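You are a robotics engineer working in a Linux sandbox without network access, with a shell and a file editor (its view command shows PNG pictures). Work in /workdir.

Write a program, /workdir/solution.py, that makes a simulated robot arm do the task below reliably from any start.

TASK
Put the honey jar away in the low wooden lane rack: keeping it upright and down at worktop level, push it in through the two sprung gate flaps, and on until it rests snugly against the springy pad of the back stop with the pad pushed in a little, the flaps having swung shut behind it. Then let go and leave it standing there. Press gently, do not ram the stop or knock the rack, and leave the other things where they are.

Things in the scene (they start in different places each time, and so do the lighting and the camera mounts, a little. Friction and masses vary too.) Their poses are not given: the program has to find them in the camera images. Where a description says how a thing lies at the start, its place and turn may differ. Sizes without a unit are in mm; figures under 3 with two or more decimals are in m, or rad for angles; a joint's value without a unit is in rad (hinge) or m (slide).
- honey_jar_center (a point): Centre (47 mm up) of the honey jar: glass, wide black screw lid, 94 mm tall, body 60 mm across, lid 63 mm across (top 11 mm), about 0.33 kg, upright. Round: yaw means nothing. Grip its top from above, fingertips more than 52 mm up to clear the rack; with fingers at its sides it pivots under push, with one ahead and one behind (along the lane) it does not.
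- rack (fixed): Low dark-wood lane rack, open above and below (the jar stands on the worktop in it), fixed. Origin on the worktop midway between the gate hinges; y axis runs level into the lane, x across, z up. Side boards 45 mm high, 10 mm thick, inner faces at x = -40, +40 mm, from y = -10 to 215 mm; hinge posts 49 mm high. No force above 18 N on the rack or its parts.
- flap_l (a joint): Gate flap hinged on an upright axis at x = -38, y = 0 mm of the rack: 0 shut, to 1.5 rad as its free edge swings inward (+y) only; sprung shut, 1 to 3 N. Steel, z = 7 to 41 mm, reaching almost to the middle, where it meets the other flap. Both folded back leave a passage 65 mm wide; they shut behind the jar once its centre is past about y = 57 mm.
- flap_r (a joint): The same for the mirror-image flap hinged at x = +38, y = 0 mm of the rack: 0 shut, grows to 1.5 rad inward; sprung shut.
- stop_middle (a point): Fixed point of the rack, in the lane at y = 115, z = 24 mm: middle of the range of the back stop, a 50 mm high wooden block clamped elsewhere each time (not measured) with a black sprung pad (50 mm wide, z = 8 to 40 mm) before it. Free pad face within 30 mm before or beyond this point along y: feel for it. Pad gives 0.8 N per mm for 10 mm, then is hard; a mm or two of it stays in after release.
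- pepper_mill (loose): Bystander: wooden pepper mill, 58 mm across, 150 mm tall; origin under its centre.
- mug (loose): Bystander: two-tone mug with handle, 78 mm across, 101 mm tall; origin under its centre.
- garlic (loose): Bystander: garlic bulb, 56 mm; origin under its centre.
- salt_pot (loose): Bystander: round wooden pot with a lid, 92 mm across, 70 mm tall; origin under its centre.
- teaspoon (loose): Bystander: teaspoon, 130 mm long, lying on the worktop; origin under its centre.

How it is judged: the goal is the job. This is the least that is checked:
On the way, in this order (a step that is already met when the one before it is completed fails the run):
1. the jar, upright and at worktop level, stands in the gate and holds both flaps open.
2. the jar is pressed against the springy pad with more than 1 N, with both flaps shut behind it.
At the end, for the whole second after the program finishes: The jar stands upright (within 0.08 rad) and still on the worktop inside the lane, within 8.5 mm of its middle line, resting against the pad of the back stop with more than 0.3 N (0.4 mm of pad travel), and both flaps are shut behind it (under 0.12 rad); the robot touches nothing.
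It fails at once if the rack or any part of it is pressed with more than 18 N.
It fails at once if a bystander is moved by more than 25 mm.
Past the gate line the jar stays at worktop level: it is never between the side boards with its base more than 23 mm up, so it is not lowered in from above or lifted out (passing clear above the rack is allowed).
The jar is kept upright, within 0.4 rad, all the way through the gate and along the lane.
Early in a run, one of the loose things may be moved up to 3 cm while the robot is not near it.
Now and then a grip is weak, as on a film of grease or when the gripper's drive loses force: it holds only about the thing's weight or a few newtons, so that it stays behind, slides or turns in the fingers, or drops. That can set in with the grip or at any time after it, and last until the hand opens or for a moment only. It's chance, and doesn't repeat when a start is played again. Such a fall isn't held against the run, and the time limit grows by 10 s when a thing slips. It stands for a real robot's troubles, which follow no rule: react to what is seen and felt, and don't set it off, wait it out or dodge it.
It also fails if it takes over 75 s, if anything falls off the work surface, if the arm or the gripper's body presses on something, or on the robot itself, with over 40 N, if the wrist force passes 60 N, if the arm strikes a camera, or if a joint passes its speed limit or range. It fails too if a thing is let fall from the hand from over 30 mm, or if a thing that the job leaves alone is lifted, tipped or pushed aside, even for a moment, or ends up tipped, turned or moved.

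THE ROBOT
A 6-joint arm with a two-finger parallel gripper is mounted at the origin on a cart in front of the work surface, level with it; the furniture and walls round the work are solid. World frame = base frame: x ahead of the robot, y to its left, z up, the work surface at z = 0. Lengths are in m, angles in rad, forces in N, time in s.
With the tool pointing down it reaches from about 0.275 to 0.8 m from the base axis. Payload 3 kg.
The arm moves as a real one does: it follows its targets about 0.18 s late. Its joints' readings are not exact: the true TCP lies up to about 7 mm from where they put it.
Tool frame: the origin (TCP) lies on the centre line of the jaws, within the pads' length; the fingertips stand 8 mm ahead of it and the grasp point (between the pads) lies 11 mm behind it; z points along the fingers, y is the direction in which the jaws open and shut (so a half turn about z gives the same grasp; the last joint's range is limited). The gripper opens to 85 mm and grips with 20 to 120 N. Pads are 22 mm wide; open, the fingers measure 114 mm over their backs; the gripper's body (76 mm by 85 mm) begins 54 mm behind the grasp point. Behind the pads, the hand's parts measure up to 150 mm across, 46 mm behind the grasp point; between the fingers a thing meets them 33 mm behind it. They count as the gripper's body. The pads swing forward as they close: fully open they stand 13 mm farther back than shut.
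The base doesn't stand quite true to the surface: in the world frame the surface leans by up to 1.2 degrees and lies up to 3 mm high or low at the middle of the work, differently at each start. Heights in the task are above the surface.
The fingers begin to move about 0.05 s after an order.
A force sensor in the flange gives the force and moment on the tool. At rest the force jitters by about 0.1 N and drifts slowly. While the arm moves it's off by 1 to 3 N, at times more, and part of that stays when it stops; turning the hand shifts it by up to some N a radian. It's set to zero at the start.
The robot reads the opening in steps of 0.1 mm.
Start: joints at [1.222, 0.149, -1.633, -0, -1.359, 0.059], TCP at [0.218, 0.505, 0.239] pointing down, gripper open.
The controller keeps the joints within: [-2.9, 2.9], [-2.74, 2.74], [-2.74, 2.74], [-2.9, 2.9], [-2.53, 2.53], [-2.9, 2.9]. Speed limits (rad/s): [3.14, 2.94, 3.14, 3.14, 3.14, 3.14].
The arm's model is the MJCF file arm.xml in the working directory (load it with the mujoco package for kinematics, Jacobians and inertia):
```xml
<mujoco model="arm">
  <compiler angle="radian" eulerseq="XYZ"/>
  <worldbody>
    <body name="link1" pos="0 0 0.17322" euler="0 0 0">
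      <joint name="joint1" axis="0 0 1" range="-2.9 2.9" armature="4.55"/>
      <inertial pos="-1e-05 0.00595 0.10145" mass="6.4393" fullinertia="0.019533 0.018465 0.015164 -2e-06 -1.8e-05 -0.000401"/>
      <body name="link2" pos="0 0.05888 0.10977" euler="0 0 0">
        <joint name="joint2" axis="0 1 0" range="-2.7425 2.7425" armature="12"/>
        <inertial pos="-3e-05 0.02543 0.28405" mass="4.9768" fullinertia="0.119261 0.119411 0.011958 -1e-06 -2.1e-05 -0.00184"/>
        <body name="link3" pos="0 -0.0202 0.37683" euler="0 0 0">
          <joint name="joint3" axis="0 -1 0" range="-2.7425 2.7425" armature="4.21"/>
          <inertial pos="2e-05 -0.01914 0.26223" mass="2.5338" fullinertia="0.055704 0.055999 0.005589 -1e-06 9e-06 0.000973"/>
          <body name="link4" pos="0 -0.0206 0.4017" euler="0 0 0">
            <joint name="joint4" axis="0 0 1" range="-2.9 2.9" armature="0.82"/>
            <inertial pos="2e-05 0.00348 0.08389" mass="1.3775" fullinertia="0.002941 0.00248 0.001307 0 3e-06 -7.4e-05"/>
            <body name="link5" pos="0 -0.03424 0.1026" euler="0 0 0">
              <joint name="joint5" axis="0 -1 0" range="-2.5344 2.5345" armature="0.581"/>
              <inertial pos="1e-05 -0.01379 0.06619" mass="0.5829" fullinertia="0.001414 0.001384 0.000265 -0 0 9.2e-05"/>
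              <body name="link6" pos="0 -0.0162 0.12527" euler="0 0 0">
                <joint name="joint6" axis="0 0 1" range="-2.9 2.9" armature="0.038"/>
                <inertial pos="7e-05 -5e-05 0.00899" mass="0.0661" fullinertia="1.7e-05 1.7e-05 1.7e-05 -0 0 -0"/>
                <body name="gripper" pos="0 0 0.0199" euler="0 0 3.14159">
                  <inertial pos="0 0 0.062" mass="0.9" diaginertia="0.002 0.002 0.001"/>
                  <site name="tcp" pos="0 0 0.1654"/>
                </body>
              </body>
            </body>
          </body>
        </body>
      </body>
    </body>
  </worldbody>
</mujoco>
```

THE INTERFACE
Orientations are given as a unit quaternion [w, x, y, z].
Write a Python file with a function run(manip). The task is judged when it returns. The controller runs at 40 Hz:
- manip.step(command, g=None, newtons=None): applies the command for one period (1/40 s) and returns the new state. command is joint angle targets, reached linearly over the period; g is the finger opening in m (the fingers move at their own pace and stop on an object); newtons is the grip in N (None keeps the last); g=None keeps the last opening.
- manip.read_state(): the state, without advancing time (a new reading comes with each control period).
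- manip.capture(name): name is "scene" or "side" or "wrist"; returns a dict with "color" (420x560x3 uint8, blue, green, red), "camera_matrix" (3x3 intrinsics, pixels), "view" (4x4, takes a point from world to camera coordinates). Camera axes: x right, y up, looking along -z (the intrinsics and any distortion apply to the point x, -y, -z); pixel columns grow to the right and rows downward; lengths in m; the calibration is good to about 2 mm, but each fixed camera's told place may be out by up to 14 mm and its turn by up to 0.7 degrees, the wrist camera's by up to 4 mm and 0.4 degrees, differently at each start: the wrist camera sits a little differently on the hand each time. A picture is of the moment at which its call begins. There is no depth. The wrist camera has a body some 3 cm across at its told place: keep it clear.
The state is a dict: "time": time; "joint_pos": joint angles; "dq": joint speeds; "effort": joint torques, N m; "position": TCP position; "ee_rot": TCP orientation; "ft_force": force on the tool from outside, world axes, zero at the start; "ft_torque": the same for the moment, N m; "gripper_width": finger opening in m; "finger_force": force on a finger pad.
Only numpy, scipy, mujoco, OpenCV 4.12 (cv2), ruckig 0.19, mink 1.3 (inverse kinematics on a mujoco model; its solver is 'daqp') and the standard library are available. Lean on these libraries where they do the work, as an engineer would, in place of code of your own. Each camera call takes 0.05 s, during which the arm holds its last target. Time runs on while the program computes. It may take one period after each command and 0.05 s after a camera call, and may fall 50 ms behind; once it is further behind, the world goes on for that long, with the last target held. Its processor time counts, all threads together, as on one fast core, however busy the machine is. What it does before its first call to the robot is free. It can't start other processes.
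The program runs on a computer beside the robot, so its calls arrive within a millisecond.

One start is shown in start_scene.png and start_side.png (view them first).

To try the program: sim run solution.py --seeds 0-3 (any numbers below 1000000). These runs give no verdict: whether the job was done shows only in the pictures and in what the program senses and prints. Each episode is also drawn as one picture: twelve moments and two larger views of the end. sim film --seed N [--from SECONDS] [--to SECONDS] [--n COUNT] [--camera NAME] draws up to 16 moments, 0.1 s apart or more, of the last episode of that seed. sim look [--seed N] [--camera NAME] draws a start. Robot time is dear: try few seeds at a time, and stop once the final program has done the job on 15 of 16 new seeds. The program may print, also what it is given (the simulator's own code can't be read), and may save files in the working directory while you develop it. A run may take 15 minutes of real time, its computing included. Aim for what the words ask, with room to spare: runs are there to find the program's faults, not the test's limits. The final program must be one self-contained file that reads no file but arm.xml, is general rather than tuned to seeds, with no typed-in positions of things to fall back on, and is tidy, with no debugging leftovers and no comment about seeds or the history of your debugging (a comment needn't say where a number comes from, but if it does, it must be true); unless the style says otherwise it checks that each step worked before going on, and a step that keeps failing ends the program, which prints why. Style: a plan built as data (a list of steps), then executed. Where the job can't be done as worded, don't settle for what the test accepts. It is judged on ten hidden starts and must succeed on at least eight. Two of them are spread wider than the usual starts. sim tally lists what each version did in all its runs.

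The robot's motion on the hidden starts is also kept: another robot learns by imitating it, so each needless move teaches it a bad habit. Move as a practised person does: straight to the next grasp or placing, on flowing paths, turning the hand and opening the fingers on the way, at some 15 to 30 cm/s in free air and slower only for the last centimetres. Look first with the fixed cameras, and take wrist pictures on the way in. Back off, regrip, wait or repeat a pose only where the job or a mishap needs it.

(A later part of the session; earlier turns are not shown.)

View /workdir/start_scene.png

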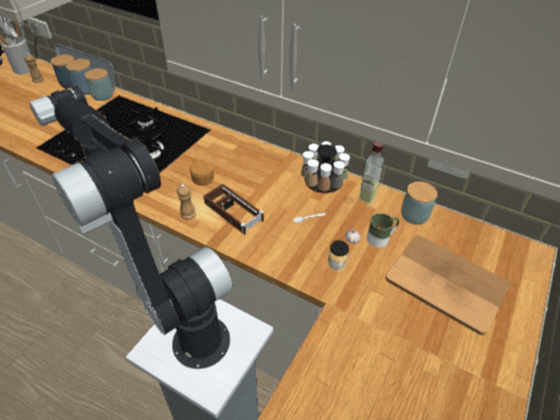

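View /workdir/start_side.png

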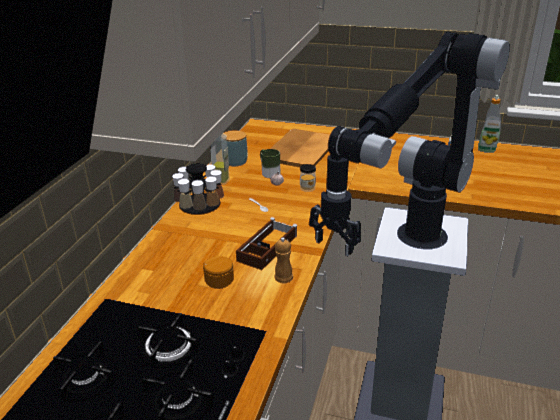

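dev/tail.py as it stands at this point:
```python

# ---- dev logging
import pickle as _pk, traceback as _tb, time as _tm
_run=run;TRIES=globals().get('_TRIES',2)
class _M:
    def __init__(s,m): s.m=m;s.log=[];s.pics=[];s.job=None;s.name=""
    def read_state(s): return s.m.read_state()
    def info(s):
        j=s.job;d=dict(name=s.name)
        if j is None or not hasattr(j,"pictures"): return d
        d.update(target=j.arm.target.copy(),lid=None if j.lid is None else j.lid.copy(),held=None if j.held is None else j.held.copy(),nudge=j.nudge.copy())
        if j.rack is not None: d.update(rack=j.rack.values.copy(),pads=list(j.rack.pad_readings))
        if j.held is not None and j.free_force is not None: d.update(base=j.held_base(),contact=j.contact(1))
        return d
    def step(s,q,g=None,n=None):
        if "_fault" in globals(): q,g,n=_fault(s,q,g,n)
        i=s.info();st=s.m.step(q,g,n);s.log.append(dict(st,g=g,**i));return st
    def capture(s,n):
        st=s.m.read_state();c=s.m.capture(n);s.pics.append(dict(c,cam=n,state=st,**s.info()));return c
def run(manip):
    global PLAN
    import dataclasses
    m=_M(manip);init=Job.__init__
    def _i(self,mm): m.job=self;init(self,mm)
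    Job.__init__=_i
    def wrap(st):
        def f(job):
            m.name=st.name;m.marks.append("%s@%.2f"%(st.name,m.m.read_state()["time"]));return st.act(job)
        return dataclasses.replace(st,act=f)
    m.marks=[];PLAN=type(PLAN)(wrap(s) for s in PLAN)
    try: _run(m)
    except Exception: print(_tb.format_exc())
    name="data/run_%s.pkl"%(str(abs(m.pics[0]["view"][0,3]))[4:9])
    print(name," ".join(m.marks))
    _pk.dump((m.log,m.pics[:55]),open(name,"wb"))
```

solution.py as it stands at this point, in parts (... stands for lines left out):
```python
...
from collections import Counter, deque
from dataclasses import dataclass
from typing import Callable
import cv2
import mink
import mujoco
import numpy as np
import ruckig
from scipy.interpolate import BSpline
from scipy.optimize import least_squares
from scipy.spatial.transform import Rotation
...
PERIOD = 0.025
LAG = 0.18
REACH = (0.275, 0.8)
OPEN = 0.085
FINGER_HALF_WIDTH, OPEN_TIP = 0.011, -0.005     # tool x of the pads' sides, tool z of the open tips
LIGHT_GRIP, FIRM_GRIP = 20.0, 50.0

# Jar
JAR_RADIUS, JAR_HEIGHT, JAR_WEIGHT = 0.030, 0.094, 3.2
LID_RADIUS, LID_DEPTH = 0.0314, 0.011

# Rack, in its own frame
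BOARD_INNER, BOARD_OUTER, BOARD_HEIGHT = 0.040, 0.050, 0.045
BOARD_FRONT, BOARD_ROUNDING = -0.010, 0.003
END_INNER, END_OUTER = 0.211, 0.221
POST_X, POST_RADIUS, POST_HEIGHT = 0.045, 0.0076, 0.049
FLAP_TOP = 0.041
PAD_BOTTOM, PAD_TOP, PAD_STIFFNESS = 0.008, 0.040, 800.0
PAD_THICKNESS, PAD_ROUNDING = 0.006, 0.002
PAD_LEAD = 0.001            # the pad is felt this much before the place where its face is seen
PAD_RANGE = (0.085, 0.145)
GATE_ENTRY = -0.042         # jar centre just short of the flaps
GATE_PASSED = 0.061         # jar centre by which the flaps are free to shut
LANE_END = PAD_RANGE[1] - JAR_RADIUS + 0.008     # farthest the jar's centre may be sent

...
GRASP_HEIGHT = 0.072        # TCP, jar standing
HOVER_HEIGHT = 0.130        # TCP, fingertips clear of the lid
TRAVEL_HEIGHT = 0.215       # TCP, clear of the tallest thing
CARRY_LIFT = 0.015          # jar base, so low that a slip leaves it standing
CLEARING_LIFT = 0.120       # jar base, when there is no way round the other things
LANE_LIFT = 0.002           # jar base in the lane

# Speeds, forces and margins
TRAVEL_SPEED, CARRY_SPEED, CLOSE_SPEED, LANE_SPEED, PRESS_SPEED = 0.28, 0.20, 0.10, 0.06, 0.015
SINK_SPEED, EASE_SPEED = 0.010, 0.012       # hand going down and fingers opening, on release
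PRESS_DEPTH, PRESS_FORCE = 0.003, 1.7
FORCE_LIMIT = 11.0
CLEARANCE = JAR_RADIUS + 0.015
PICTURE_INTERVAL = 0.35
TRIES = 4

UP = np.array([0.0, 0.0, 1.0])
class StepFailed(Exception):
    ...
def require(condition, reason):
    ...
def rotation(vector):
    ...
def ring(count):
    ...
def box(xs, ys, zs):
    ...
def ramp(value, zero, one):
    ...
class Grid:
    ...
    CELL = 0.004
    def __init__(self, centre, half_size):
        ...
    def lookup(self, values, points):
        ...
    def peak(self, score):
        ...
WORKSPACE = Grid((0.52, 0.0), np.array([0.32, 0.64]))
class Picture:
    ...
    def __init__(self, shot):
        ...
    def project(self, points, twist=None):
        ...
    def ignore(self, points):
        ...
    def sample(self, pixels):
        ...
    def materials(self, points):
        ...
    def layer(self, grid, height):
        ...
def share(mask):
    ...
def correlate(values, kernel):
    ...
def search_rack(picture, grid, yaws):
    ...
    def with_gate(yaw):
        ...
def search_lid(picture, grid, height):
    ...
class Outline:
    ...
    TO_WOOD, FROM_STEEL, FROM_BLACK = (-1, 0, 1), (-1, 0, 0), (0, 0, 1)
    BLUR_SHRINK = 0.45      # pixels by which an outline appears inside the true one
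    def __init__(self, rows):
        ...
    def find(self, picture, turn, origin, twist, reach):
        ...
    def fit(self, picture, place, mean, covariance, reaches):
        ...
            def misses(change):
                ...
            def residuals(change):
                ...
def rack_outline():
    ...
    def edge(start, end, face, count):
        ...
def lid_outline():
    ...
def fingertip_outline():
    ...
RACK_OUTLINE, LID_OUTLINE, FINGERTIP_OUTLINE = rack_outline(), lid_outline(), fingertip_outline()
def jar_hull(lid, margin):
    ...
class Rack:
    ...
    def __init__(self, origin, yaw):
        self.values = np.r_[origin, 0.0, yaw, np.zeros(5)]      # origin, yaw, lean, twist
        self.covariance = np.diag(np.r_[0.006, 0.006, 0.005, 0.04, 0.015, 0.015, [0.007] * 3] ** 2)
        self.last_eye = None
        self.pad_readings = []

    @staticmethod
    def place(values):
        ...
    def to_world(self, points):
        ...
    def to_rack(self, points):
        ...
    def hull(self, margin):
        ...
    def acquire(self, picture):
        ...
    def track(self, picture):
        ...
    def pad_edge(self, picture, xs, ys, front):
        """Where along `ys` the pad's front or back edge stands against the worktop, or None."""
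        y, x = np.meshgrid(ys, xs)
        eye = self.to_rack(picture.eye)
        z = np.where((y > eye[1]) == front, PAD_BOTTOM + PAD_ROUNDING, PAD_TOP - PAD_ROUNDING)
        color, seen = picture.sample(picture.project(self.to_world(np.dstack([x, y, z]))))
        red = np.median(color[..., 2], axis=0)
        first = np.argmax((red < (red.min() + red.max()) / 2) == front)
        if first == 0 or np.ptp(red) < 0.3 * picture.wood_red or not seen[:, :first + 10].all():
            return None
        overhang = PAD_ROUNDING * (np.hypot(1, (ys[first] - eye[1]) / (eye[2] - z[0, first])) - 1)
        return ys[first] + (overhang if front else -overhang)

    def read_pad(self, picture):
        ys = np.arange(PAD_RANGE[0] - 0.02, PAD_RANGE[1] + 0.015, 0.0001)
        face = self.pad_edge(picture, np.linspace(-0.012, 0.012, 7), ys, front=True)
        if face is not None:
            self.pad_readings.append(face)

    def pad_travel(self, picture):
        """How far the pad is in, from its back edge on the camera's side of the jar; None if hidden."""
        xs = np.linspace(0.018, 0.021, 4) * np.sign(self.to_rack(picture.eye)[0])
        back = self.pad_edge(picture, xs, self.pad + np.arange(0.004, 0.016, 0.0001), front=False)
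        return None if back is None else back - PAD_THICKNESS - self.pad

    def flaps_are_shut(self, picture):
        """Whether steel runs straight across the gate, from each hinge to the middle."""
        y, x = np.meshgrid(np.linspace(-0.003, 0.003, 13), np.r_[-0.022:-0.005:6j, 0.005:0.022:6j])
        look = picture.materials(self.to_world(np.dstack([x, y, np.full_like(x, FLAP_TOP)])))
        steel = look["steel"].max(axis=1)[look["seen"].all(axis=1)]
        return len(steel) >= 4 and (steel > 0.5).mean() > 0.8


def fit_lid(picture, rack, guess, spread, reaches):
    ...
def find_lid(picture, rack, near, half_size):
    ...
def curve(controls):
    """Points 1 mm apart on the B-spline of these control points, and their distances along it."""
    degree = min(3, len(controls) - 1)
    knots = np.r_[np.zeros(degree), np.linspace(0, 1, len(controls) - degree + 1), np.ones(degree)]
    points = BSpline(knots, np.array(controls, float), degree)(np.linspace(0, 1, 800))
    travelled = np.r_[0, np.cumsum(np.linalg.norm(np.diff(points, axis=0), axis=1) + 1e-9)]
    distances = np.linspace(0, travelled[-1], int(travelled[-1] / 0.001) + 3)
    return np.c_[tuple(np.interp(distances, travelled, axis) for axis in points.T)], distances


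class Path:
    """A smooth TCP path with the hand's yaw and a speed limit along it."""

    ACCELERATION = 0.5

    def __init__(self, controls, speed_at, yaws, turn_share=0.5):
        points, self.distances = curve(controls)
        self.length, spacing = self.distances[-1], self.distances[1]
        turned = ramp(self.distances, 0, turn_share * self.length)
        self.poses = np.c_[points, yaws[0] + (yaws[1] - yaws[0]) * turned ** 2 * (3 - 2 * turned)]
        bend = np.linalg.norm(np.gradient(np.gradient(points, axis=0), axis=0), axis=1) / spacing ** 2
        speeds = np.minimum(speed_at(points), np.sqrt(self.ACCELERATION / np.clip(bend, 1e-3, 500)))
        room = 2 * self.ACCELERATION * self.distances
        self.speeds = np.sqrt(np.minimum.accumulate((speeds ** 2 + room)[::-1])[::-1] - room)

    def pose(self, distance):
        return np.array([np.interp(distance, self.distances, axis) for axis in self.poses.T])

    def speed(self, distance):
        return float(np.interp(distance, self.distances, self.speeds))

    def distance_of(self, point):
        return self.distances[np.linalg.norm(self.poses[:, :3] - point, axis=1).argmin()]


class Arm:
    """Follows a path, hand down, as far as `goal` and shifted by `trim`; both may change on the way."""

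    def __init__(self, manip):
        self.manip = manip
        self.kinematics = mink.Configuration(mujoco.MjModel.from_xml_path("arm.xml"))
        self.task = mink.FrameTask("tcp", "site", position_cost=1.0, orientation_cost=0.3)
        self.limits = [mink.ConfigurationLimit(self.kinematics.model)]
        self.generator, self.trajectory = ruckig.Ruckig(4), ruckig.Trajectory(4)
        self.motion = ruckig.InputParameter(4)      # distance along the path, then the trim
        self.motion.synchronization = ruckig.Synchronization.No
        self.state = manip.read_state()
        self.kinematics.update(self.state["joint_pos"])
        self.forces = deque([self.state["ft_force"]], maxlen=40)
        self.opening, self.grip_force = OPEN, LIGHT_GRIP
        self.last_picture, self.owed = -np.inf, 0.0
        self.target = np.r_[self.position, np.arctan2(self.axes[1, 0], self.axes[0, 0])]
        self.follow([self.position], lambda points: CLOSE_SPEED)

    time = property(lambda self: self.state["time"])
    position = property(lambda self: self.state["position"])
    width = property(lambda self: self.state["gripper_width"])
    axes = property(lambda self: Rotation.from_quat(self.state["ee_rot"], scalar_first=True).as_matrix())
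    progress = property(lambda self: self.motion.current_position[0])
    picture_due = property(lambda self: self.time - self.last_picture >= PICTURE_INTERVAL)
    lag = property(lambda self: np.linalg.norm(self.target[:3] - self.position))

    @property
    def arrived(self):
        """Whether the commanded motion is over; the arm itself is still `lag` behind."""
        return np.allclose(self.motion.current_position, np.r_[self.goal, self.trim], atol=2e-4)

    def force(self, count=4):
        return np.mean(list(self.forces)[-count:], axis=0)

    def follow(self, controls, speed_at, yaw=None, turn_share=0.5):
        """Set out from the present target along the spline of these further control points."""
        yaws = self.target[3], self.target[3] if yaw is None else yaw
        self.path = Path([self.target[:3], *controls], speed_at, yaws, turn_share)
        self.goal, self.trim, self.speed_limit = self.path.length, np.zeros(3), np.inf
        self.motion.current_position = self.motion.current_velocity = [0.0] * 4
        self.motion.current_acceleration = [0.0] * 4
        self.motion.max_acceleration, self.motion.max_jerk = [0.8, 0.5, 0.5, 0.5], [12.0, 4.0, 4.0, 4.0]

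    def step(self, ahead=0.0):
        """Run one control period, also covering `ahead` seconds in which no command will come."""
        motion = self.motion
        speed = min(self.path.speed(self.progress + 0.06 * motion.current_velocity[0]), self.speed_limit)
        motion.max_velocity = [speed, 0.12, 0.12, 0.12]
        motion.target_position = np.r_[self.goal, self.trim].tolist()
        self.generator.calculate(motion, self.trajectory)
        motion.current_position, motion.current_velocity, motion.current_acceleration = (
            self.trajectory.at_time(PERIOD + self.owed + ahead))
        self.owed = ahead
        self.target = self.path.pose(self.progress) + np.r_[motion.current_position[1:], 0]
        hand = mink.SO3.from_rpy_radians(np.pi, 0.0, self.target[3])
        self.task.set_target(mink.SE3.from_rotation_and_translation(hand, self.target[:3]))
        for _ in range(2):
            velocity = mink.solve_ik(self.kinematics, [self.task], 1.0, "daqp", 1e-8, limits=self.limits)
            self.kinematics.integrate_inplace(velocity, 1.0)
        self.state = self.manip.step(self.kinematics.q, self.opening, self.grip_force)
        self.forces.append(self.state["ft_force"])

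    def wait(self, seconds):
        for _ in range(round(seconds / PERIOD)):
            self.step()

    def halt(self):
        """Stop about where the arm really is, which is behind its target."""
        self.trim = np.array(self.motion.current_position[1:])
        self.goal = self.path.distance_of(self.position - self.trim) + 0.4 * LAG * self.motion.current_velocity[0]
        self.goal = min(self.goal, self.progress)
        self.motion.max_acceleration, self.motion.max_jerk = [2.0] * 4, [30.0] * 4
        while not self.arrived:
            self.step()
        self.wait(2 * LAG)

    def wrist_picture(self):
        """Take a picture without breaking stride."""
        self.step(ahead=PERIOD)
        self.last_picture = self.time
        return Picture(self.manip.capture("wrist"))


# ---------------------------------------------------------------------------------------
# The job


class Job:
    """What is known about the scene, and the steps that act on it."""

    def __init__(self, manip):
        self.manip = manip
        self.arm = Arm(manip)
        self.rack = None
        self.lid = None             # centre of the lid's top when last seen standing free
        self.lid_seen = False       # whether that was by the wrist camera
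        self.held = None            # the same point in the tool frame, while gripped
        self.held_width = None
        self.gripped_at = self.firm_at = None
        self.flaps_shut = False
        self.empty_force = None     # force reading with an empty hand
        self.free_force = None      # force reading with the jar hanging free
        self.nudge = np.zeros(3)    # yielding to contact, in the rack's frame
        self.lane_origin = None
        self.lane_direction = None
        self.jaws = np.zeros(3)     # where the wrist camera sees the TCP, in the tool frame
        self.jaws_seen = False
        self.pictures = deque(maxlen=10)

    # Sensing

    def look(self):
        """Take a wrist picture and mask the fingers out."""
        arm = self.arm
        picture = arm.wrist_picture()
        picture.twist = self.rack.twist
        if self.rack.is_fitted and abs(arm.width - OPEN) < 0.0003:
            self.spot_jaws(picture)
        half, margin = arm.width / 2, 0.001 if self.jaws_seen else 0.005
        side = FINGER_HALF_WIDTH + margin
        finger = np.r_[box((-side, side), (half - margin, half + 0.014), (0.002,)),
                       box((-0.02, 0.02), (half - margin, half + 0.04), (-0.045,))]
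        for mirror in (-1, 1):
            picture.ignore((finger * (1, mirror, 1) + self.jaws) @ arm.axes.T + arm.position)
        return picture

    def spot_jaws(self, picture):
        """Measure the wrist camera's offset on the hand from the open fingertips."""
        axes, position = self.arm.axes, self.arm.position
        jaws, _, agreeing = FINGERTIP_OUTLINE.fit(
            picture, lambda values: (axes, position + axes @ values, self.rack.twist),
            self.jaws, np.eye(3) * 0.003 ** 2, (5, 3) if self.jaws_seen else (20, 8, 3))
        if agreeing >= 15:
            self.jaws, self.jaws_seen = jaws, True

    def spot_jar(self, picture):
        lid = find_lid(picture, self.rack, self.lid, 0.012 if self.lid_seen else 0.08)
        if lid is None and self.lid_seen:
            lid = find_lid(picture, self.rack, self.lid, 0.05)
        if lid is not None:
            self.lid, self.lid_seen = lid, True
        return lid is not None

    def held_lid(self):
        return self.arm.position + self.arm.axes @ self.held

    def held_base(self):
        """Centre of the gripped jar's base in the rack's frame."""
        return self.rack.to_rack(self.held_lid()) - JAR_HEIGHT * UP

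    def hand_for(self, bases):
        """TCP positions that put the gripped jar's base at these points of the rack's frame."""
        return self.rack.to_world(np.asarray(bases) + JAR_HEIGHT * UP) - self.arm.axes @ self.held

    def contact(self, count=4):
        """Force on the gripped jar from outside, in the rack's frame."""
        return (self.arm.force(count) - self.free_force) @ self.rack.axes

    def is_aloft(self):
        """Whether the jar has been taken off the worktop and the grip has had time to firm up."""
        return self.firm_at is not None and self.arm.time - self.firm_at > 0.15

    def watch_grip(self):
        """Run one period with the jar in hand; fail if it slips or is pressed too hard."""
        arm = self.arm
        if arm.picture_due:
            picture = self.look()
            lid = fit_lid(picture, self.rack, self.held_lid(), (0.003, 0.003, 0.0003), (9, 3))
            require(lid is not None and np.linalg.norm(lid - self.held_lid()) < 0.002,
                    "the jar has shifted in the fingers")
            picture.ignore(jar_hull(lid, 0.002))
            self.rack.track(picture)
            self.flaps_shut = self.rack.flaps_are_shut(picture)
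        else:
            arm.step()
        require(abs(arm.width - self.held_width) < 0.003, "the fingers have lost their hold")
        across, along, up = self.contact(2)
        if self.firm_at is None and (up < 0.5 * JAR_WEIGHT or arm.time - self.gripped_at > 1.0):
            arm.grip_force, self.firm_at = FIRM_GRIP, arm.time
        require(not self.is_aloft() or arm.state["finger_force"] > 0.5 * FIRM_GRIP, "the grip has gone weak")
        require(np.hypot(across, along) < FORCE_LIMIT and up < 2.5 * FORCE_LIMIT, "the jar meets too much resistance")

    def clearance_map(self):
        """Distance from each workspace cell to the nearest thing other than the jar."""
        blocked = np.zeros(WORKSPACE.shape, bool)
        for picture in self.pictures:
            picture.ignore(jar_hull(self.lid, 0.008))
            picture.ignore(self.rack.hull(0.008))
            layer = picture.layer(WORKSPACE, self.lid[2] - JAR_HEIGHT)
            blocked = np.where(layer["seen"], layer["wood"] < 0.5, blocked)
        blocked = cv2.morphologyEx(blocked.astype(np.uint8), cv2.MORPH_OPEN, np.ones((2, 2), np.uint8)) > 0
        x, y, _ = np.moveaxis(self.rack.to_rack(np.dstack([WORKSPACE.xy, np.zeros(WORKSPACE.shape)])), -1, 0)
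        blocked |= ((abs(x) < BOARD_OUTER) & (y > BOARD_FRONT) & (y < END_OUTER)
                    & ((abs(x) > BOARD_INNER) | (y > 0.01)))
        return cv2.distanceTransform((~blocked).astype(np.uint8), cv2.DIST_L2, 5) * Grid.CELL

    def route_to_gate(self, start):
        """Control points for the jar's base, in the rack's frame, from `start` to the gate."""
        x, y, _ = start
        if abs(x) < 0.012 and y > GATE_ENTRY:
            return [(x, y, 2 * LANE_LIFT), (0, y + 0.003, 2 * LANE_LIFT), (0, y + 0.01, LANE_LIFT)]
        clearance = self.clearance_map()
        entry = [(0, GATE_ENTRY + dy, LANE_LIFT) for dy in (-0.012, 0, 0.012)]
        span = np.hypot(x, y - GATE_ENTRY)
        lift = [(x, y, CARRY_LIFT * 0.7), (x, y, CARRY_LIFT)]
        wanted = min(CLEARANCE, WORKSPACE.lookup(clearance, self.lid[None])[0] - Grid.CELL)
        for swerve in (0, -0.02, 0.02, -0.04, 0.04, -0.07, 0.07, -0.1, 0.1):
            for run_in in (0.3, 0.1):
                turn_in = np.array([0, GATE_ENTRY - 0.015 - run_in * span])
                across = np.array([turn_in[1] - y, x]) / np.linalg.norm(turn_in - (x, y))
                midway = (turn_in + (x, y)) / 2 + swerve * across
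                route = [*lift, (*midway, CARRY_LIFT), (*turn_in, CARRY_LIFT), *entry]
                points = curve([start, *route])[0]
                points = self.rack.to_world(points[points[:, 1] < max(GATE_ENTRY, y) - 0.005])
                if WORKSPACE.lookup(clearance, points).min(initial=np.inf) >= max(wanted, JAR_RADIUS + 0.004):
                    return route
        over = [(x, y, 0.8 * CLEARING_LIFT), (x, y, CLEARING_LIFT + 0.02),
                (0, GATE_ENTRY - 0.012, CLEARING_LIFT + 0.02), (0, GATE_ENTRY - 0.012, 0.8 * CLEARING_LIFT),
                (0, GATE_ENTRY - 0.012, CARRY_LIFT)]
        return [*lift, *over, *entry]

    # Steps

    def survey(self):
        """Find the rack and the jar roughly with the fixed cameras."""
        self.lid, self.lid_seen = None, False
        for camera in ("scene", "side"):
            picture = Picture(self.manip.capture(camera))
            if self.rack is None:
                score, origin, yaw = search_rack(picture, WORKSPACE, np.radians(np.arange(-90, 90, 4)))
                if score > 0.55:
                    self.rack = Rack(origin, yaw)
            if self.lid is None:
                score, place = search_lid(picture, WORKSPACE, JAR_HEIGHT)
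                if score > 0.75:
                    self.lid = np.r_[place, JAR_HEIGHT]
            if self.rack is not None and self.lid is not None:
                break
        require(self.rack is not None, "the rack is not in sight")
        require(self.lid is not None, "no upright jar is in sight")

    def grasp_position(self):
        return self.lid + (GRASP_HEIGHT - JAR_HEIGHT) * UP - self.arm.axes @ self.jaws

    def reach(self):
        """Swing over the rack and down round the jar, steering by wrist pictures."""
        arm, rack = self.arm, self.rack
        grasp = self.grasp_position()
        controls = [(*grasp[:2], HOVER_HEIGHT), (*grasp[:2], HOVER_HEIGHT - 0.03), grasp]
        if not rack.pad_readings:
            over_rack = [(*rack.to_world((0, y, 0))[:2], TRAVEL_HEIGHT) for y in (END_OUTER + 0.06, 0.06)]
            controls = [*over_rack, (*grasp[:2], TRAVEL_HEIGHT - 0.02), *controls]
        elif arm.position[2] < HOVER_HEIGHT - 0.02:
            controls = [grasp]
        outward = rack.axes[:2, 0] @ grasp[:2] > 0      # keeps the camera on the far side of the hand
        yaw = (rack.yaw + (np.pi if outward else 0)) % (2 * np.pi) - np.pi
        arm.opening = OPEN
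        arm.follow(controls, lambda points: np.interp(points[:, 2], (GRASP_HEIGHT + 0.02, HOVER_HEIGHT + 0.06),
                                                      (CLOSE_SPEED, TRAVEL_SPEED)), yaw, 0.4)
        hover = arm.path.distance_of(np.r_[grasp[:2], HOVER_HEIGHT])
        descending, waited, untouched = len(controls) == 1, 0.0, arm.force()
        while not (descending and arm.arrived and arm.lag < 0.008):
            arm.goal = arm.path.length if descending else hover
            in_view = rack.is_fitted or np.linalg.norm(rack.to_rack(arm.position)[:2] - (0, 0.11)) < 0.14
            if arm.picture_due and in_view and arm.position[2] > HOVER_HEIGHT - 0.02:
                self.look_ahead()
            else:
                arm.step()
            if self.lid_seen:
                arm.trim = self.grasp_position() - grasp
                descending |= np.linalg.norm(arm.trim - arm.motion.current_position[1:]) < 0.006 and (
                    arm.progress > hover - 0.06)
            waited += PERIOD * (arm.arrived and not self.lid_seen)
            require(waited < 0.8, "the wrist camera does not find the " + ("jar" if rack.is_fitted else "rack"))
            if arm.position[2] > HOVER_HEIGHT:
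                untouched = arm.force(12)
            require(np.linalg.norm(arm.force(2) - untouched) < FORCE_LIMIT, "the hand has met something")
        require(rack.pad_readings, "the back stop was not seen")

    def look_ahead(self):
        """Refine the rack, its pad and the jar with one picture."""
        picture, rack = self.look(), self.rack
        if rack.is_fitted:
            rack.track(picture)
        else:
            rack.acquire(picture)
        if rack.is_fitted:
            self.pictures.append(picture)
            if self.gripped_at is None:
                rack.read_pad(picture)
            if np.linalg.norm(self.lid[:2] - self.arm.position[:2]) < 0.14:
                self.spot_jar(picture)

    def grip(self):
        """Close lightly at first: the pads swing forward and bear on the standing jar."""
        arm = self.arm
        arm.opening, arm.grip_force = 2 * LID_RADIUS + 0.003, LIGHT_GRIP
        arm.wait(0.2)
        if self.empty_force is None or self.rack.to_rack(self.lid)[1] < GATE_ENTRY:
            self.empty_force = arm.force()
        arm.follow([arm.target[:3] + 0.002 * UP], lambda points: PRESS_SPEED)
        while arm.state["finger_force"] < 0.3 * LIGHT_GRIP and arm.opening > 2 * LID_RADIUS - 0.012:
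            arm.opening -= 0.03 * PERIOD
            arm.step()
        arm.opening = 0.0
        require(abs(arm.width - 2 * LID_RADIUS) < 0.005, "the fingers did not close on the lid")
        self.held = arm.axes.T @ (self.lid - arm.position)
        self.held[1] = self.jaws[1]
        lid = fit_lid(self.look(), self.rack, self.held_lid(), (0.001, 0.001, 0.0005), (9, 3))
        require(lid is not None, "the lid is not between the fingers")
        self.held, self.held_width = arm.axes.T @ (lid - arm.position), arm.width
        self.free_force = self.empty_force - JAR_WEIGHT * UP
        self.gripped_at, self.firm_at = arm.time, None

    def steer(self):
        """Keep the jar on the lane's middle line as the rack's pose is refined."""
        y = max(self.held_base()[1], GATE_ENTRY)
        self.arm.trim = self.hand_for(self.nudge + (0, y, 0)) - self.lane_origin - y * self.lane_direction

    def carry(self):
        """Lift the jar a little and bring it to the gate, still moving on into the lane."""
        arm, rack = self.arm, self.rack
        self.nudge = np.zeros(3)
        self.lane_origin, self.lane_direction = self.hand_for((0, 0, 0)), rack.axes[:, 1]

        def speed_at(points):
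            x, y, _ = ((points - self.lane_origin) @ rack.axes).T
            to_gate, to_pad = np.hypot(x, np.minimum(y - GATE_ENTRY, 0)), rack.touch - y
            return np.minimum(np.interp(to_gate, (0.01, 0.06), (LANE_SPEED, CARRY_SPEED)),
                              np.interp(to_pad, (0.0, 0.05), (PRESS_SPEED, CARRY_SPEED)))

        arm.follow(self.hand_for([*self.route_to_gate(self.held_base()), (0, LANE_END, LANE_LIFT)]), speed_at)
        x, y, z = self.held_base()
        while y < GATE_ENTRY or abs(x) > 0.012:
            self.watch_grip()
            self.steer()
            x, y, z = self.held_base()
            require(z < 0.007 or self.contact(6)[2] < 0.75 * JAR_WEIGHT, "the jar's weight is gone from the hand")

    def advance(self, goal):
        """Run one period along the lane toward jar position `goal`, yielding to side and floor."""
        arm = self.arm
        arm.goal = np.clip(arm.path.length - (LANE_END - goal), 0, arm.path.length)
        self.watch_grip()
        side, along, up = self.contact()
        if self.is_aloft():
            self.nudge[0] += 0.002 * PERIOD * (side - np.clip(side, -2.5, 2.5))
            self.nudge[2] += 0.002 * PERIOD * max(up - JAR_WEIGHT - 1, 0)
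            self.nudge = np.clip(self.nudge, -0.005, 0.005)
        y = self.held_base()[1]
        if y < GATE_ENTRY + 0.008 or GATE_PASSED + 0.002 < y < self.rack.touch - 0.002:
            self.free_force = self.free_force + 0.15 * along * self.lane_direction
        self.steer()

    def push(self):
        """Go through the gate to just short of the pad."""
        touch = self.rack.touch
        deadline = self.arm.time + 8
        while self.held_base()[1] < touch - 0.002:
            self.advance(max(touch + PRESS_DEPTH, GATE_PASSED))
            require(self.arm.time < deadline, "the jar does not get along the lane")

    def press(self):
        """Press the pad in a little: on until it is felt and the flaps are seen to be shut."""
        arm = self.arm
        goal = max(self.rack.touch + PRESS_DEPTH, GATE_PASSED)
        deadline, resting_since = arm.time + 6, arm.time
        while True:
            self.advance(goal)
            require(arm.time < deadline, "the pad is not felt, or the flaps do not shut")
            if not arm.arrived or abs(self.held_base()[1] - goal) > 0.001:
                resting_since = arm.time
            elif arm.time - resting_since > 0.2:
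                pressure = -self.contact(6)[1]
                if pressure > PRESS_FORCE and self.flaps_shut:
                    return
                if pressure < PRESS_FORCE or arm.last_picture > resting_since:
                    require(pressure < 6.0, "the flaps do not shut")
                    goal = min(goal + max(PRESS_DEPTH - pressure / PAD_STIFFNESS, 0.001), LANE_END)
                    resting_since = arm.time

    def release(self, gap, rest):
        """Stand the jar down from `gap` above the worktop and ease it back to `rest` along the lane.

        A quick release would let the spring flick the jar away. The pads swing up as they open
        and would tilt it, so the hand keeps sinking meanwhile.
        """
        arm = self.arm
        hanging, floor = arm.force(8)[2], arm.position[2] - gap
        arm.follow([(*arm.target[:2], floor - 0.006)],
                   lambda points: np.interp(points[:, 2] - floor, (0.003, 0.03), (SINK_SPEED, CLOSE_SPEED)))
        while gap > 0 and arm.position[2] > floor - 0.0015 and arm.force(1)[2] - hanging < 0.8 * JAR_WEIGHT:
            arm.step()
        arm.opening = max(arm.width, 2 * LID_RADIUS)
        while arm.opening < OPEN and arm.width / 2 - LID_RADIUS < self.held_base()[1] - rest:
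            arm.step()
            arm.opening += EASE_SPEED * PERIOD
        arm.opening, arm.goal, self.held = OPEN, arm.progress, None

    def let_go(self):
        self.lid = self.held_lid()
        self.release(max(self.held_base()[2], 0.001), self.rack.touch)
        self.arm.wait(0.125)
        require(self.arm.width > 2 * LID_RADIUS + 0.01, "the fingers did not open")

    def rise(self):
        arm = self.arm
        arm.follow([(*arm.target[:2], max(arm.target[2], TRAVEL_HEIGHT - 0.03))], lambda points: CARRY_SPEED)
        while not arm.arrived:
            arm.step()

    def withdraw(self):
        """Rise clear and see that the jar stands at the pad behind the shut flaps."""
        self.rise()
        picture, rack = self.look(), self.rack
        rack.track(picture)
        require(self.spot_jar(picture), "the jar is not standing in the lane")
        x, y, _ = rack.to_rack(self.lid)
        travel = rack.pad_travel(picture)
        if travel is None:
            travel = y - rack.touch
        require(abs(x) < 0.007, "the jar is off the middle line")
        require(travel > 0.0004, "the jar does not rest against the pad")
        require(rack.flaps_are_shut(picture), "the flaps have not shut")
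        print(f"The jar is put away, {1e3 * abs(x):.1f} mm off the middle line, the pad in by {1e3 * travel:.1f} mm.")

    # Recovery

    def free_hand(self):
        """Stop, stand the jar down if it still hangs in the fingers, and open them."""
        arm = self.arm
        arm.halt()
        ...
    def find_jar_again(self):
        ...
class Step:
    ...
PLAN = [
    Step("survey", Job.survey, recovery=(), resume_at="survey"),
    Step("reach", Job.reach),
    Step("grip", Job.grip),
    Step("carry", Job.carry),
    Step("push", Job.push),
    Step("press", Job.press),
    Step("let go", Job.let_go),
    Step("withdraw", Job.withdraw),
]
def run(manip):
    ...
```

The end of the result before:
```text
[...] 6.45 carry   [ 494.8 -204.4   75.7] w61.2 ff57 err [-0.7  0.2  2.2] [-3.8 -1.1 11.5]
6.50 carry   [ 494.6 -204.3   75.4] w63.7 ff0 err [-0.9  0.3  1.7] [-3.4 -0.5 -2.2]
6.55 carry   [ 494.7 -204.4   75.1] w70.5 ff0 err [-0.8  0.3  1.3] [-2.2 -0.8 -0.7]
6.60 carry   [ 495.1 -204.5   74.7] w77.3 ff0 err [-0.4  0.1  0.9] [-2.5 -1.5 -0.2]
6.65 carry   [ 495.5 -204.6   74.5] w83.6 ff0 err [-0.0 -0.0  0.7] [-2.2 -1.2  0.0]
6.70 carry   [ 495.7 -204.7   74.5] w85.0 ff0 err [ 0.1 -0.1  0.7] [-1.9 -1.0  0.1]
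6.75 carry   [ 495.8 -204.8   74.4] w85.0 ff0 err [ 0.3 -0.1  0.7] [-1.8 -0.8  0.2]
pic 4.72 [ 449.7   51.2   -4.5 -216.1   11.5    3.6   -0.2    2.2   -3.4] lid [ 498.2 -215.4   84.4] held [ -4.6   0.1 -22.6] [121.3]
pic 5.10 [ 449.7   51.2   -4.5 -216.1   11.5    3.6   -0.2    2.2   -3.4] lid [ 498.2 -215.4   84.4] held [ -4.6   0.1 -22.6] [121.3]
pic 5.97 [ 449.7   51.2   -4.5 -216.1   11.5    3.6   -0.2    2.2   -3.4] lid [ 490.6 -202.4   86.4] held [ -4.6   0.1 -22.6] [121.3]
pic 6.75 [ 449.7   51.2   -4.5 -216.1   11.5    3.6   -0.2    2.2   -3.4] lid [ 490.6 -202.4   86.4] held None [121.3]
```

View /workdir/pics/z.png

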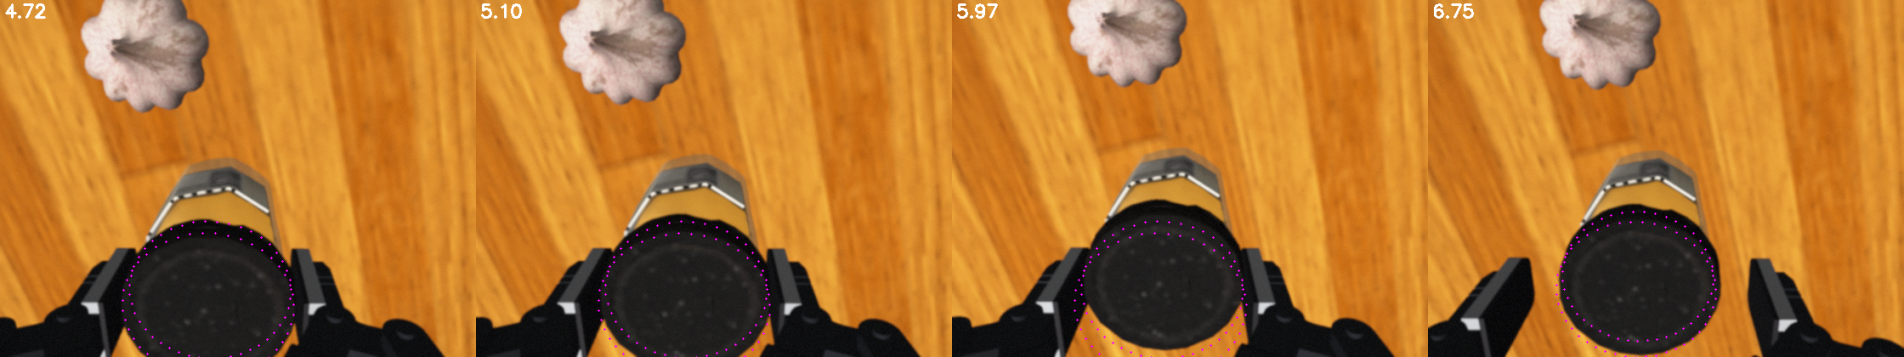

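```bash
cd /workdir; python - <<'E'
s=open("solution.py").read()
def rep(a,b,n=1):
    global s
    assert s.count(a)>=1,a
    s=s.replace(a,b)
def between(a,b,new):
    global s
    i=s.index(a);j=s.index(b,i);s=s[:i]+new+s[j:]
rep("PAD_THICKNESS, PAD_ROUNDING = 0.006,","PAD_THICKNESS, PAD_ROUNDING = 0.0057,")
rep("hanging, floor = arm.force(8)[2], arm.position[2] - gap","floor = arm.position[2] - gap")
rep("arm.position[2] > floor - 0.0015 and arm.force(1)[2] - hanging < 0.8 * JAR_WEIGHT:","arm.position[2] > floor - 0.002 and self.contact(1)[2] < JAR_WEIGHT + 0.3:")
between("    def halt","    def wrist_picture",'''    def halt(self, recoil=False):
        """Brake hard; with `recoil`, take the target back to where the arm really is."""
        speed = self.motion.current_velocity[0]
        self.trim = np.array(self.motion.current_position[1:])
        self.goal = min(self.goal, self.progress + 0.035 * speed + speed ** 2 / 4)
        if recoil:
            self.goal = min(self.goal, self.path.distance_of(self.position - self.trim))
        self.motion.max_acceleration, self.motion.max_jerk = [2.0] * 4, [30.0] * 4
        while not self.arrived:
            self.step()
        self.wait(2 * LAG)

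    def require_free(self, is_free, reason):
        if not is_free:
            self.halt(recoil=True)
            raise StepFailed(reason)

''')
rep('        require(np.hypot(across, along) < FORCE_LIMIT and up < 2.5 * FORCE_LIMIT, "the jar meets too much resistance")','''        arm.require_free(np.hypot(across, along) < FORCE_LIMIT and up < 3 * FORCE_LIMIT,
                         "the jar meets too much resistance")''')
rep("            require(np.linalg.norm(arm.force(2) - untouched)","            arm.require_free(np.linalg.norm(arm.force(2) - untouched)")
open("solution.py","w").write(s)
E
cat > dev/sum.py <<'E'
import sys,pickle,numpy as np
for f in sys.argv[1:]:
    log,pics=pickle.load(open("data/run_%s.pkl"%f,"rb"))
    L=[l for l in log if "base" in l and l["name"] in("push","press")]
    if not L: print(f,"no lane");continue
    b=np.array([l["base"] for l in L])*1e3;c=np.array([l["contact"] for l in L]);g=b[:,1]<60
    G=[l for l in log if "base" in l and l["name"]=="let go"]
    td=next((l["base"][2]*1e3 for l in G if l["contact"][2]>4),np.nan)
    pr=[l["contact"][1] for l in L if l["name"]=="press"][-5:]
    print(f,"gate |x|max %.1f z %.1f..%.1f Fside %.1f Falong %.1f Fup %.1f | press %.1f touchdown %.1f minTCP %.0f pad %.0f lean %s"%(abs(b[g,0]).max() if g.any() else 0,b[:,2].min(),b[:,2].max(),abs(c[:,0]).max(),-c[:,1].min(),c[:,2].max(),-np.mean(pr),td,min(l["position"][2]-l["rack"][2] for l in log)*1e3,np.median(log[-1]["pads"])*1e3,(log[-1]["rack"][4:6]*1e3).round()))
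E
cat > dev/go.sh <<'E'
cat solution.py $2 dev/tail.py > dev/logged.py; sim run dev/logged.py --seeds $1 | tee o.txt | grep -v drawn; python dev/sum.py $(grep -o 'run_[0-9]*' o.txt | cut -c5-)
E
sh dev/go.sh 2; sh dev/go.sh 4-6
```

```text
seed 2: ran (21.42 s, 0.07 s of it while the program computed)
  peaks (forces smoothed over 0.04 s; joint_speed as a share of its limit): {'wrist_N': 16.97, 'joint_speed': 0.33}
  printed:
    Step 'withdraw' failed at 11.9 s: the jar does not rest against the pad.
    Step 'withdraw' failed at 19.4 s: the jar does not rest against the pad.
    Giving up: step 'withdraw' has failed 2 times.
    data/run_92649.pkl survey@0.00 reach@0.12 grip@4.33 carry@4.78 push@6.83 press@9.15 let go@9.62 withdraw@10.95 reach@12.65 grip@13.72 carry@14.18 push@14.18 press@14.18 let go@16.68 withdraw@18.43
1 run
92649 gate |x|max 1.0 z -0.8..8.4 Fside 2.4 Falong 5.9 Fup 24.6 | press 2.7 touchdown -0.4 minTCP 66 pad 121 lean [13.  9.]
seed 4: ran (21.04 s, 0.09 s of it while the program computed)
  peaks (forces smoothed over 0.04 s; joint_speed as a share of its limit): {'wrist_N': 15.85, 'joint_speed': 0.27}
  printed:
    Step 'withdraw' failed at 12.8 s: the jar does not rest against the pad.
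    Step 'withdraw' failed at 19.0 s: the jar does not rest against the pad.
    Giving up: step 'withdraw' has failed 2 times.
    data/run_05918.pkl survey@0.00 reach@0.14 grip@4.72 carry@5.17 push@7.79 press@10.14 let go@10.54 withdraw@11.89 reach@13.57 grip@14.64 carry@15.09 push@15.09 press@15.09 let go@16.44 withdraw@18.07
seed 5: ran (13.98 s, 0.06 s of it while the program computed)
  peaks (forces smoothed over 0.04 s; joint_speed as a share of its limit): {'wrist_N': 16.71, 'joint_speed': 0.24}
  printed:
    The jar is put away, 0.1 mm off the middle line, the pad in by 0.5 mm.
    data/run_02208.pkl survey@0.00 reach@0.11 grip@4.71 carry@5.16 push@8.06 press@9.81 let go@10.36 withdraw@11.73
seed 6: ran (14.05 s, 0.07 s of it while the program computed)
  peaks (forces smoothed over 0.04 s; joint_speed as a share of its limit): {'wrist_N': 13.19, 'joint_speed': 0.33}
  printed:
    The jar is put away, 0.7 mm off the middle line, the pad in by 0.6 mm.
    data/run_25870.pkl survey@0.00 reach@0.12 grip@4.28 carry@4.72 push@6.78 press@9.47 let go@10.30 withdraw@11.80
3 run
05918 gate |x|max 0.9 z -1.0..2.6 Fside 2.8 Falong 4.7 Fup 16.5 | press 3.4 touchdown -0.2 minTCP 68 pad 122 lean [-4. 25.]
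02208 gate |x|max 0.9 z 1.4..2.2 Fside 2.6 Falong 6.1 Fup 1.4 | press 2.8 touchdown -0.5 minTCP 66 pad 89 lean [16. 15.]
25870 gate |x|max 3.1 z -0.2..2.1 Fside 1.0 Falong 7.1 Fup 9.3 | press 2.3 touchdown -0.5 minTCP 63 pad 145 lean [ 4. 23.]
```

```bash
cd /workdir; cat > dev/exp.py <<'E'
_TRIES=1
def _rel(job):
    arm=job.arm;r=job.rack;floor=arm.position[2]-job.held_base()[2]
    def rep():
        p=job.look();l=fit_lid(p,r,job.held_lid()*[1,1,0]+[0,0,z0],(.002,.003,.0003),(14,6,3));t=r.pad_travel(p)
        print("%.2f w %.1f hand y %.1f z %.1f lid y %s pad %s F"%(arm.time,arm.width*1e3,(job.held_base()[1]-r.touch)*1e3,job.held_base()[2]*1e3,l is not None and round((r.to_rack(l)[1]-r.touch)*1e3,1),t and round(t*1e3,2)),job.contact(1).round(1))
    z0=job.held_lid()[2]-.002
    rep()
    arm.follow([(*arm.target[:2], floor - 0.006)],lambda p:.005)
    while job.contact(1)[2]<3.5: arm.step()
    arm.opening=.0628
    for i in range(16):
        rep();arm.opening+=.0006;arm.step()
    arm.opening=OPEN
    for i in range(4): arm.wait(.2);rep()
    job.lid=job.held_lid();job.held=None
PLAN[6]=Step("let go",_rel)
E
sh dev/go.sh 2 dev/exp.py
```

```text
seed 2: ran (16.17 s, 0.09 s of it while the program computed)
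  peaks (forces smoothed over 0.04 s; joint_speed as a share of its limit): {'wrist_N': 13.35, 'joint_speed': 0.33}
  printed:
    9.69 w 61.7 hand y 2.8 z 1.9 lid y 3.0 pad 3.11 F [-0.1 -2.7  1.4]
    10.52 w 61.7 hand y 3.1 z -0.4 lid y 3.4 pad 3.41 F [-2.4 -2.8  7.3]
    10.62 w 62.9 hand y 3.4 z -0.7 lid y 3.7 pad 3.61 F [-2.5 -3.3  8.1]
    10.72 w 63.4 hand y 3.6 z -1.0 lid y 3.7 pad 3.71 F [-0.1 -2.8  6.5]
    10.82 w 64.1 hand y 3.7 z -1.5 lid y 3.6 pad 3.61 F [-0.1 -3.6  6.6]
    10.92 w 64.6 hand y 3.8 z -1.9 lid y 3.4 pad 3.51 F [-0.4 -3.2  6.3]
    11.02 w 65.2 hand y 3.9 z -2.3 lid y 3.2 pad 3.41 F [-0.4 -2.9  5.8]
    11.12 w 65.8 hand y 4.0 z -2.7 lid y 3.0 pad 3.21 F [-0.6 -2.5  5.8]
    11.22 w 66.4 hand y 3.8 z -3.6 lid y 2.6 pad 2.71 F [ 0.  -1.1  5. ]
    11.32 w 66.9 hand y 3.4 z -4.6 lid y 1.9 pad 2.11 F [ 0.  -0.8  4.6]
    11.42 w 67.6 hand y 3.2 z -5.4 lid y 1.4 pad 1.61 F [ 0.4 -0.3  4.1]
    11.52 w 68.3 hand y 3.1 z -5.8 lid y 1.0 pad 1.21 F [ 0.4 -0.3  3.6]
    11.62 w 68.8 hand y 3.0 z -6.0 lid y 0.7 pad 0.91 F [0.3 0.1 3.4]
    11.72 w 69.4 hand y 3.0 z -6.0 lid y 0.4 pad 0.61 F [0.3 0.3 3.2]
    11.82 w 70.0 hand y 3.0 z -6.0 lid y 0.3 pad 0.51 F [0.2 0.2 3.3]
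    11.92 w 70.6 hand y 3.0 z -6.0 lid y 0.3 pad 0.51 F [-0.   0.4  3.4]
    12.02 w 71.1 hand y 3.0 z -6.0 lid y 0.3 pad 0.51 F [0.2 0.3 3.1]
    12.32 w 85.0 hand y 3.0 z -6.0 lid y 0.3 pad 0.51 F [0.  0.2 3.3]
    12.59 w 85.0 hand y 3.0 z -6.0 lid y 0.3 pad 0.51 F [0.2 0.2 3.2]
    12.87 w 85.0 hand y 3.0 z -6.0 lid y 0.3 pad 0.51 F [0.2 0.5 3.5]
    13.14 w 85.0 hand y 3.0 z -6.0 lid y 0.3 pad 0.51 F [0.3 0.3 3.2]
    Step 'withdraw' failed at 14.1 s: the jar does not rest against the pad.
    Giving up: step 'withdraw' has failed 1 times.
    data/run_92649.pkl survey@0.00 reach@0.14 grip@4.34 carry@4.79 push@6.89 press@9.19 let go@9.67 withdraw@13.19
1 run
92649 gate |x|max 1.0 z 1.6..2.2 Fside 2.0 Falong 5.7 Fup 1.7 | press 2.7 touchdown -0.3 minTCP 67 pad 121 lean [13.  7.]
```

```bash
cd /workdir; cat > dev/exp.py <<'E'
_TRIES=1
def _fr(job):
    arm=job.arm;d=job.rack.axes[:,1]
    def go(dy,v,n):
        arm.follow([arm.target[:3]+d*dy],lambda p:v);k=0
        while not arm.arrived:
            arm.step();k+=1
            if k%n==0: print("  y %.1f z %.1f"%(job.held_base()[1]*1e3,job.held_base()[2]*1e3),job.contact(n).round(2))
    arm.follow([arm.target[:3]-.002*UP],lambda p:.02);arm.wait(.3)
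    go(.014,.015,5);print();go(-.014,.015,5);print("loose")
    arm.opening=.068;arm.wait(.2);go(.02,.015,5);print();go(-.02,.015,5)
PLAN[3:]=[Step("fr",_fr)]
E
sh dev/go.sh 2 dev/exp.py
```

```text
seed 2: ran (11.28 s, 0.08 s of it while the program computed)
  peaks (forces smoothed over 0.04 s; joint_speed as a share of its limit): {'wrist_N': 38.49, 'joint_speed': 0.33}
  printed:
      y -250.3 z -1.0 [-1.29  0.54 16.51]
      y -250.0 z -1.0 [-1.07 -0.87 16.26]
      y -248.6 z -1.0 [-0.55 -2.91 16.29]
      y -246.8 z -1.0 [-0.98 -3.24 17.46]
      y -245.1 z -1.1 [-0.72 -4.34 22.19]
      y -243.5 z -1.1 [-1.01 -5.49 28.77]
      y -241.7 z -1.1 [-1.01 -6.06 30.28]
    
      y -238.8 z -1.2 [-1.33 -7.29 39.78]
      y -238.7 z -1.2 [-1.07 -7.27 40.3 ]
      y -238.7 z -1.2 [-1.01 -7.37 40.31]
      y -238.6 z -1.2 [-0.73 -5.99 40.42]
      y -238.6 z -1.2 [-0.45 -3.19 40.38]
      y -239.2 z -1.2 [ 1.17  4.98 40.72]
      y -240.6 z -1.2 [ 1.35  6.35 40.29]
    loose
      y -246.7 z -1.8 [0.06 0.52 2.85]
      y -247.2 z -1.8 [0.15 0.55 2.59]
      y -247.2 z -1.8 [0.28 0.54 2.65]
      y -247.1 z -2.3 [0.32 0.03 2.75]
      y -246.0 z -3.0 [-0.03 -0.56  2.73]
      y -242.9 z -3.4 [ 0.09 -0.81  3.  ]
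      y -239.9 z -3.8 [ 0.19 -1.19  3.97]
      y -237.3 z -3.6 [ 0.15 -1.16  2.86]
      y -235.2 z -2.6 [ 0.01 -0.98  2.17]
      y -233.2 z -2.0 [ 0.58 -1.12  2.38]
      y -231.4 z -1.8 [ 0.35 -1.23  2.05]
    
      y -229.7 z -1.7 [ 0.42 -1.14  2.1 ]
      y -229.5 z -1.7 [ 0.36 -1.16  2.3 ]
      y -229.5 z -1.7 [ 0.32 -1.11  2.4 ]
      y -229.9 z -1.7 [ 0.07 -0.81  2.61]
      y -232.6 z -1.7 [ 0.51 -0.51  2.32]
      y -235.7 z -1.6 [0.54 0.34 2.78]
      y -238.3 z -1.6 [0.16 0.52 2.73]
      y -240.8 z -0.4 [0.25 0.06 2.38]
      y -242.8 z -0.6 [0.46 0.33 3.08]
      y -244.7 z -1.3 [0.15 0.52 3.15]
      y -246.6 z -1.5 [0.17 0.38 3.11]
    data/run_92649.pkl survey@0.00 reach@0.13 grip@4.33 fr@4.78
1 run
92649 no lane
```

```bash
cd /workdir; python - <<'E'
s=open("solution.py").read()
def rep(a,b,n=1):
    global s
    assert s.count(a)>=1,a
    s=s.replace(a,b)
def between(a,b,new):
    global s
    i=s.index(a);j=s.index(b,i);s=s[:i]+new+s[j:]
rep("LID_RADIUS, LID_DEPTH = 0.0314, 0.011\n","LID_RADIUS, LID_DEPTH = 0.0314, 0.011\nSLACK_WIDTH = 0.064         # finger opening at which a jar pushed by the pad starts to follow the finger\n")
rep("SINK_SPEED, EASE_SPEED = 0.010, 0.012       # hand going down and fingers opening, on release","SINK_SPEED, EASE_SPEEDS = 0.010, (0.004, 0.016)     # hand going down and fingers opening, on release")
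between("        arm.opening = max(arm.width, 2 * LID","        arm.opening, arm.goal, self.held",'''        arm.opening = max(arm.width, 2 * LID_RADIUS)
        while arm.opening < OPEN:
            arm.step()
            depth = self.held_base()[1] - rest - (arm.width - SLACK_WIDTH) / 2
            if depth < 0:
                break
            arm.opening += np.interp(depth, (0.0012, 0.002), EASE_SPEEDS) * PERIOD
''')
between("    def let_go","    def rise",'''    def let_go(self):
        arm, rack = self.arm, self.rack
        self.lid = self.held_lid()
        self.release(max(self.held_base()[2], 0.001), self.touched_at)
        arm.wait(0.1)
        picture = self.look()
        arm.step()
        require(arm.width > 2 * LID_RADIUS + 0.01, "the fingers did not open")
        rack.track(picture)
        self.travel = rack.pad_travel(picture)
        require(self.travel is None or self.travel > 0.0003, "the pad has pushed the jar off")

''')
between("        travel = rack.pad_travel(picture)\n        if travel is None","    # Recovery",'''        require(abs(x) < 0.007, "the jar is off the middle line")
        require(y > rack.touch - 0.0015, "the jar does not rest against the pad")
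        require(rack.flaps_are_shut(picture), "the flaps have not shut")
        travel = "an unseen amount" if self.travel is None else f"{1e3 * self.travel:.2f} mm"
        print(f"The jar is put away, {1e3 * abs(x):.1f} mm off the middle line, with the pad in by {travel}.")

''')
between("    def pad_travel","    def flaps_are_shut",'''    def pad_back(self, picture):
        """The pad's back edge along the lane, seen past the jar on the camera's side; None if hidden."""
        xs = np.linspace(0.017, 0.021, 9) * np.sign(self.to_rack(picture.eye)[0])
        return self.pad_edge(picture, xs, self.pad + np.arange(0.003, 0.0165, 0.00005), front=False)

    def pad_travel(self, picture):
        """How far the pad is pushed in; None if hidden."""
        back = self.pad_back(picture)
        return None if back is None else back - (self.free_back or self.pad + PAD_THICKNESS)

''')
rep("        self.pad_readings = []\n","        self.pad_readings = []\n        self.free_back = None       # the free pad's back edge, as last seen from close by\n")
rep("red = np.median(color[..., 2], axis=0)\n        first","red = color[..., 2].mean(axis=0)\n        first")
rep("        self.flaps_shut = False\n","        self.touched_at = None      # jar centre along the lane at which the pad starts to give\n        self.travel = None          # pad travel left after letting go\n")
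between("    def watch_grip","        require(abs(arm.width - self.held_width)",'''    def look_at_load(self):
        """Take a picture with the jar in hand; fail if it has slipped."""
        picture, rack = self.look(), self.rack
        lid = fit_lid(picture, rack, self.held_lid(), (0.003, 0.003, 0.0003), (9, 3))
        require(lid is not None and np.linalg.norm(lid - self.held_lid()) < 0.002,
                "the jar has shifted in the fingers")
        unmasked = picture.usable.copy()
        picture.ignore(jar_hull(lid, 0.002))
        rack.track(picture)
        picture.usable = unmasked
        if 0.003 < rack.touch - self.held_base()[1] < 0.05:
            rack.free_back = rack.pad_back(picture) or rack.free_back
        return picture

    def watch_grip(self):
        """Run one period with the jar in hand; fail if it slips or is pressed too hard."""
        arm = self.arm
        if arm.picture_due:
            self.look_at_load()
        else:
            arm.step()
''')
between("    def press","    def release",'''    def press(self):
        """Press the pad in a little: on until it is felt and the flaps are seen to be shut."""
        arm, rack = self.arm, self.rack
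        goal, deadline = max(rack.touch + PRESS_DEPTH, GATE_PASSED), arm.time + 6
        while True:
            while not (arm.arrived and abs(self.held_base()[1] - goal) < 0.0007):
                self.advance(goal)
                require(arm.time < deadline, "the jar does not get to the pad")
            picture = self.look_at_load()
            y, travel = self.held_base()[1], rack.pad_travel(picture)
            for _ in range(3):
                self.advance(goal)
            pressure = -self.contact(4)[1]
            if pressure > PRESS_FORCE and rack.flaps_are_shut(picture):
                self.touched_at = min(rack.touch, y - pressure / PAD_STIFFNESS) if travel is None else y - travel
                return
            require(pressure < 6.0, "the flaps do not shut")
            goal += max(PRESS_DEPTH - pressure / PAD_STIFFNESS, 0.0015)
            require(goal < LANE_END, "the pad is not felt")

''')
open("solution.py","w").write(s)
E
sh dev/go.sh 2,4 dev/one.py || true
```

```text
seed 2: ran (13.36 s, 0.08 s of it while the program computed)
  peaks (forces smoothed over 0.04 s; joint_speed as a share of its limit): {'wrist_N': 13.35, 'joint_speed': 0.33}
  printed:
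    The jar is put away, 0.2 mm off the middle line, with the pad in by 0.63 mm.
    data/run_92649.pkl survey@0.00 reach@0.13 grip@4.33 carry@4.78 push@6.88 press@9.16 let go@9.63 withdraw@11.08
seed 4: ran (14.27 s, 0.07 s of it while the program computed)
  peaks (forces smoothed over 0.04 s; joint_speed as a share of its limit): {'wrist_N': 12.89, 'joint_speed': 0.27}
  printed:
    The jar is put away, 0.0 mm off the middle line, with the pad in by 0.69 mm.
    data/run_05918.pkl survey@0.00 reach@0.12 grip@4.67 carry@5.12 push@7.70 press@10.03 let go@10.53 withdraw@12.03
2 run
92649 gate |x|max 0.9 z 1.6..2.2 Fside 2.0 Falong 5.8 Fup 1.8 | press 2.6 touchdown -0.4 minTCP 67 pad 121 lean [14.  5.]
05918 gate |x|max 0.9 z 1.7..2.3 Fside 1.8 Falong 5.1 Fup 0.8 | press 2.6 touchdown -0.2 minTCP 68 pad 122 lean [-3. 20.]
```

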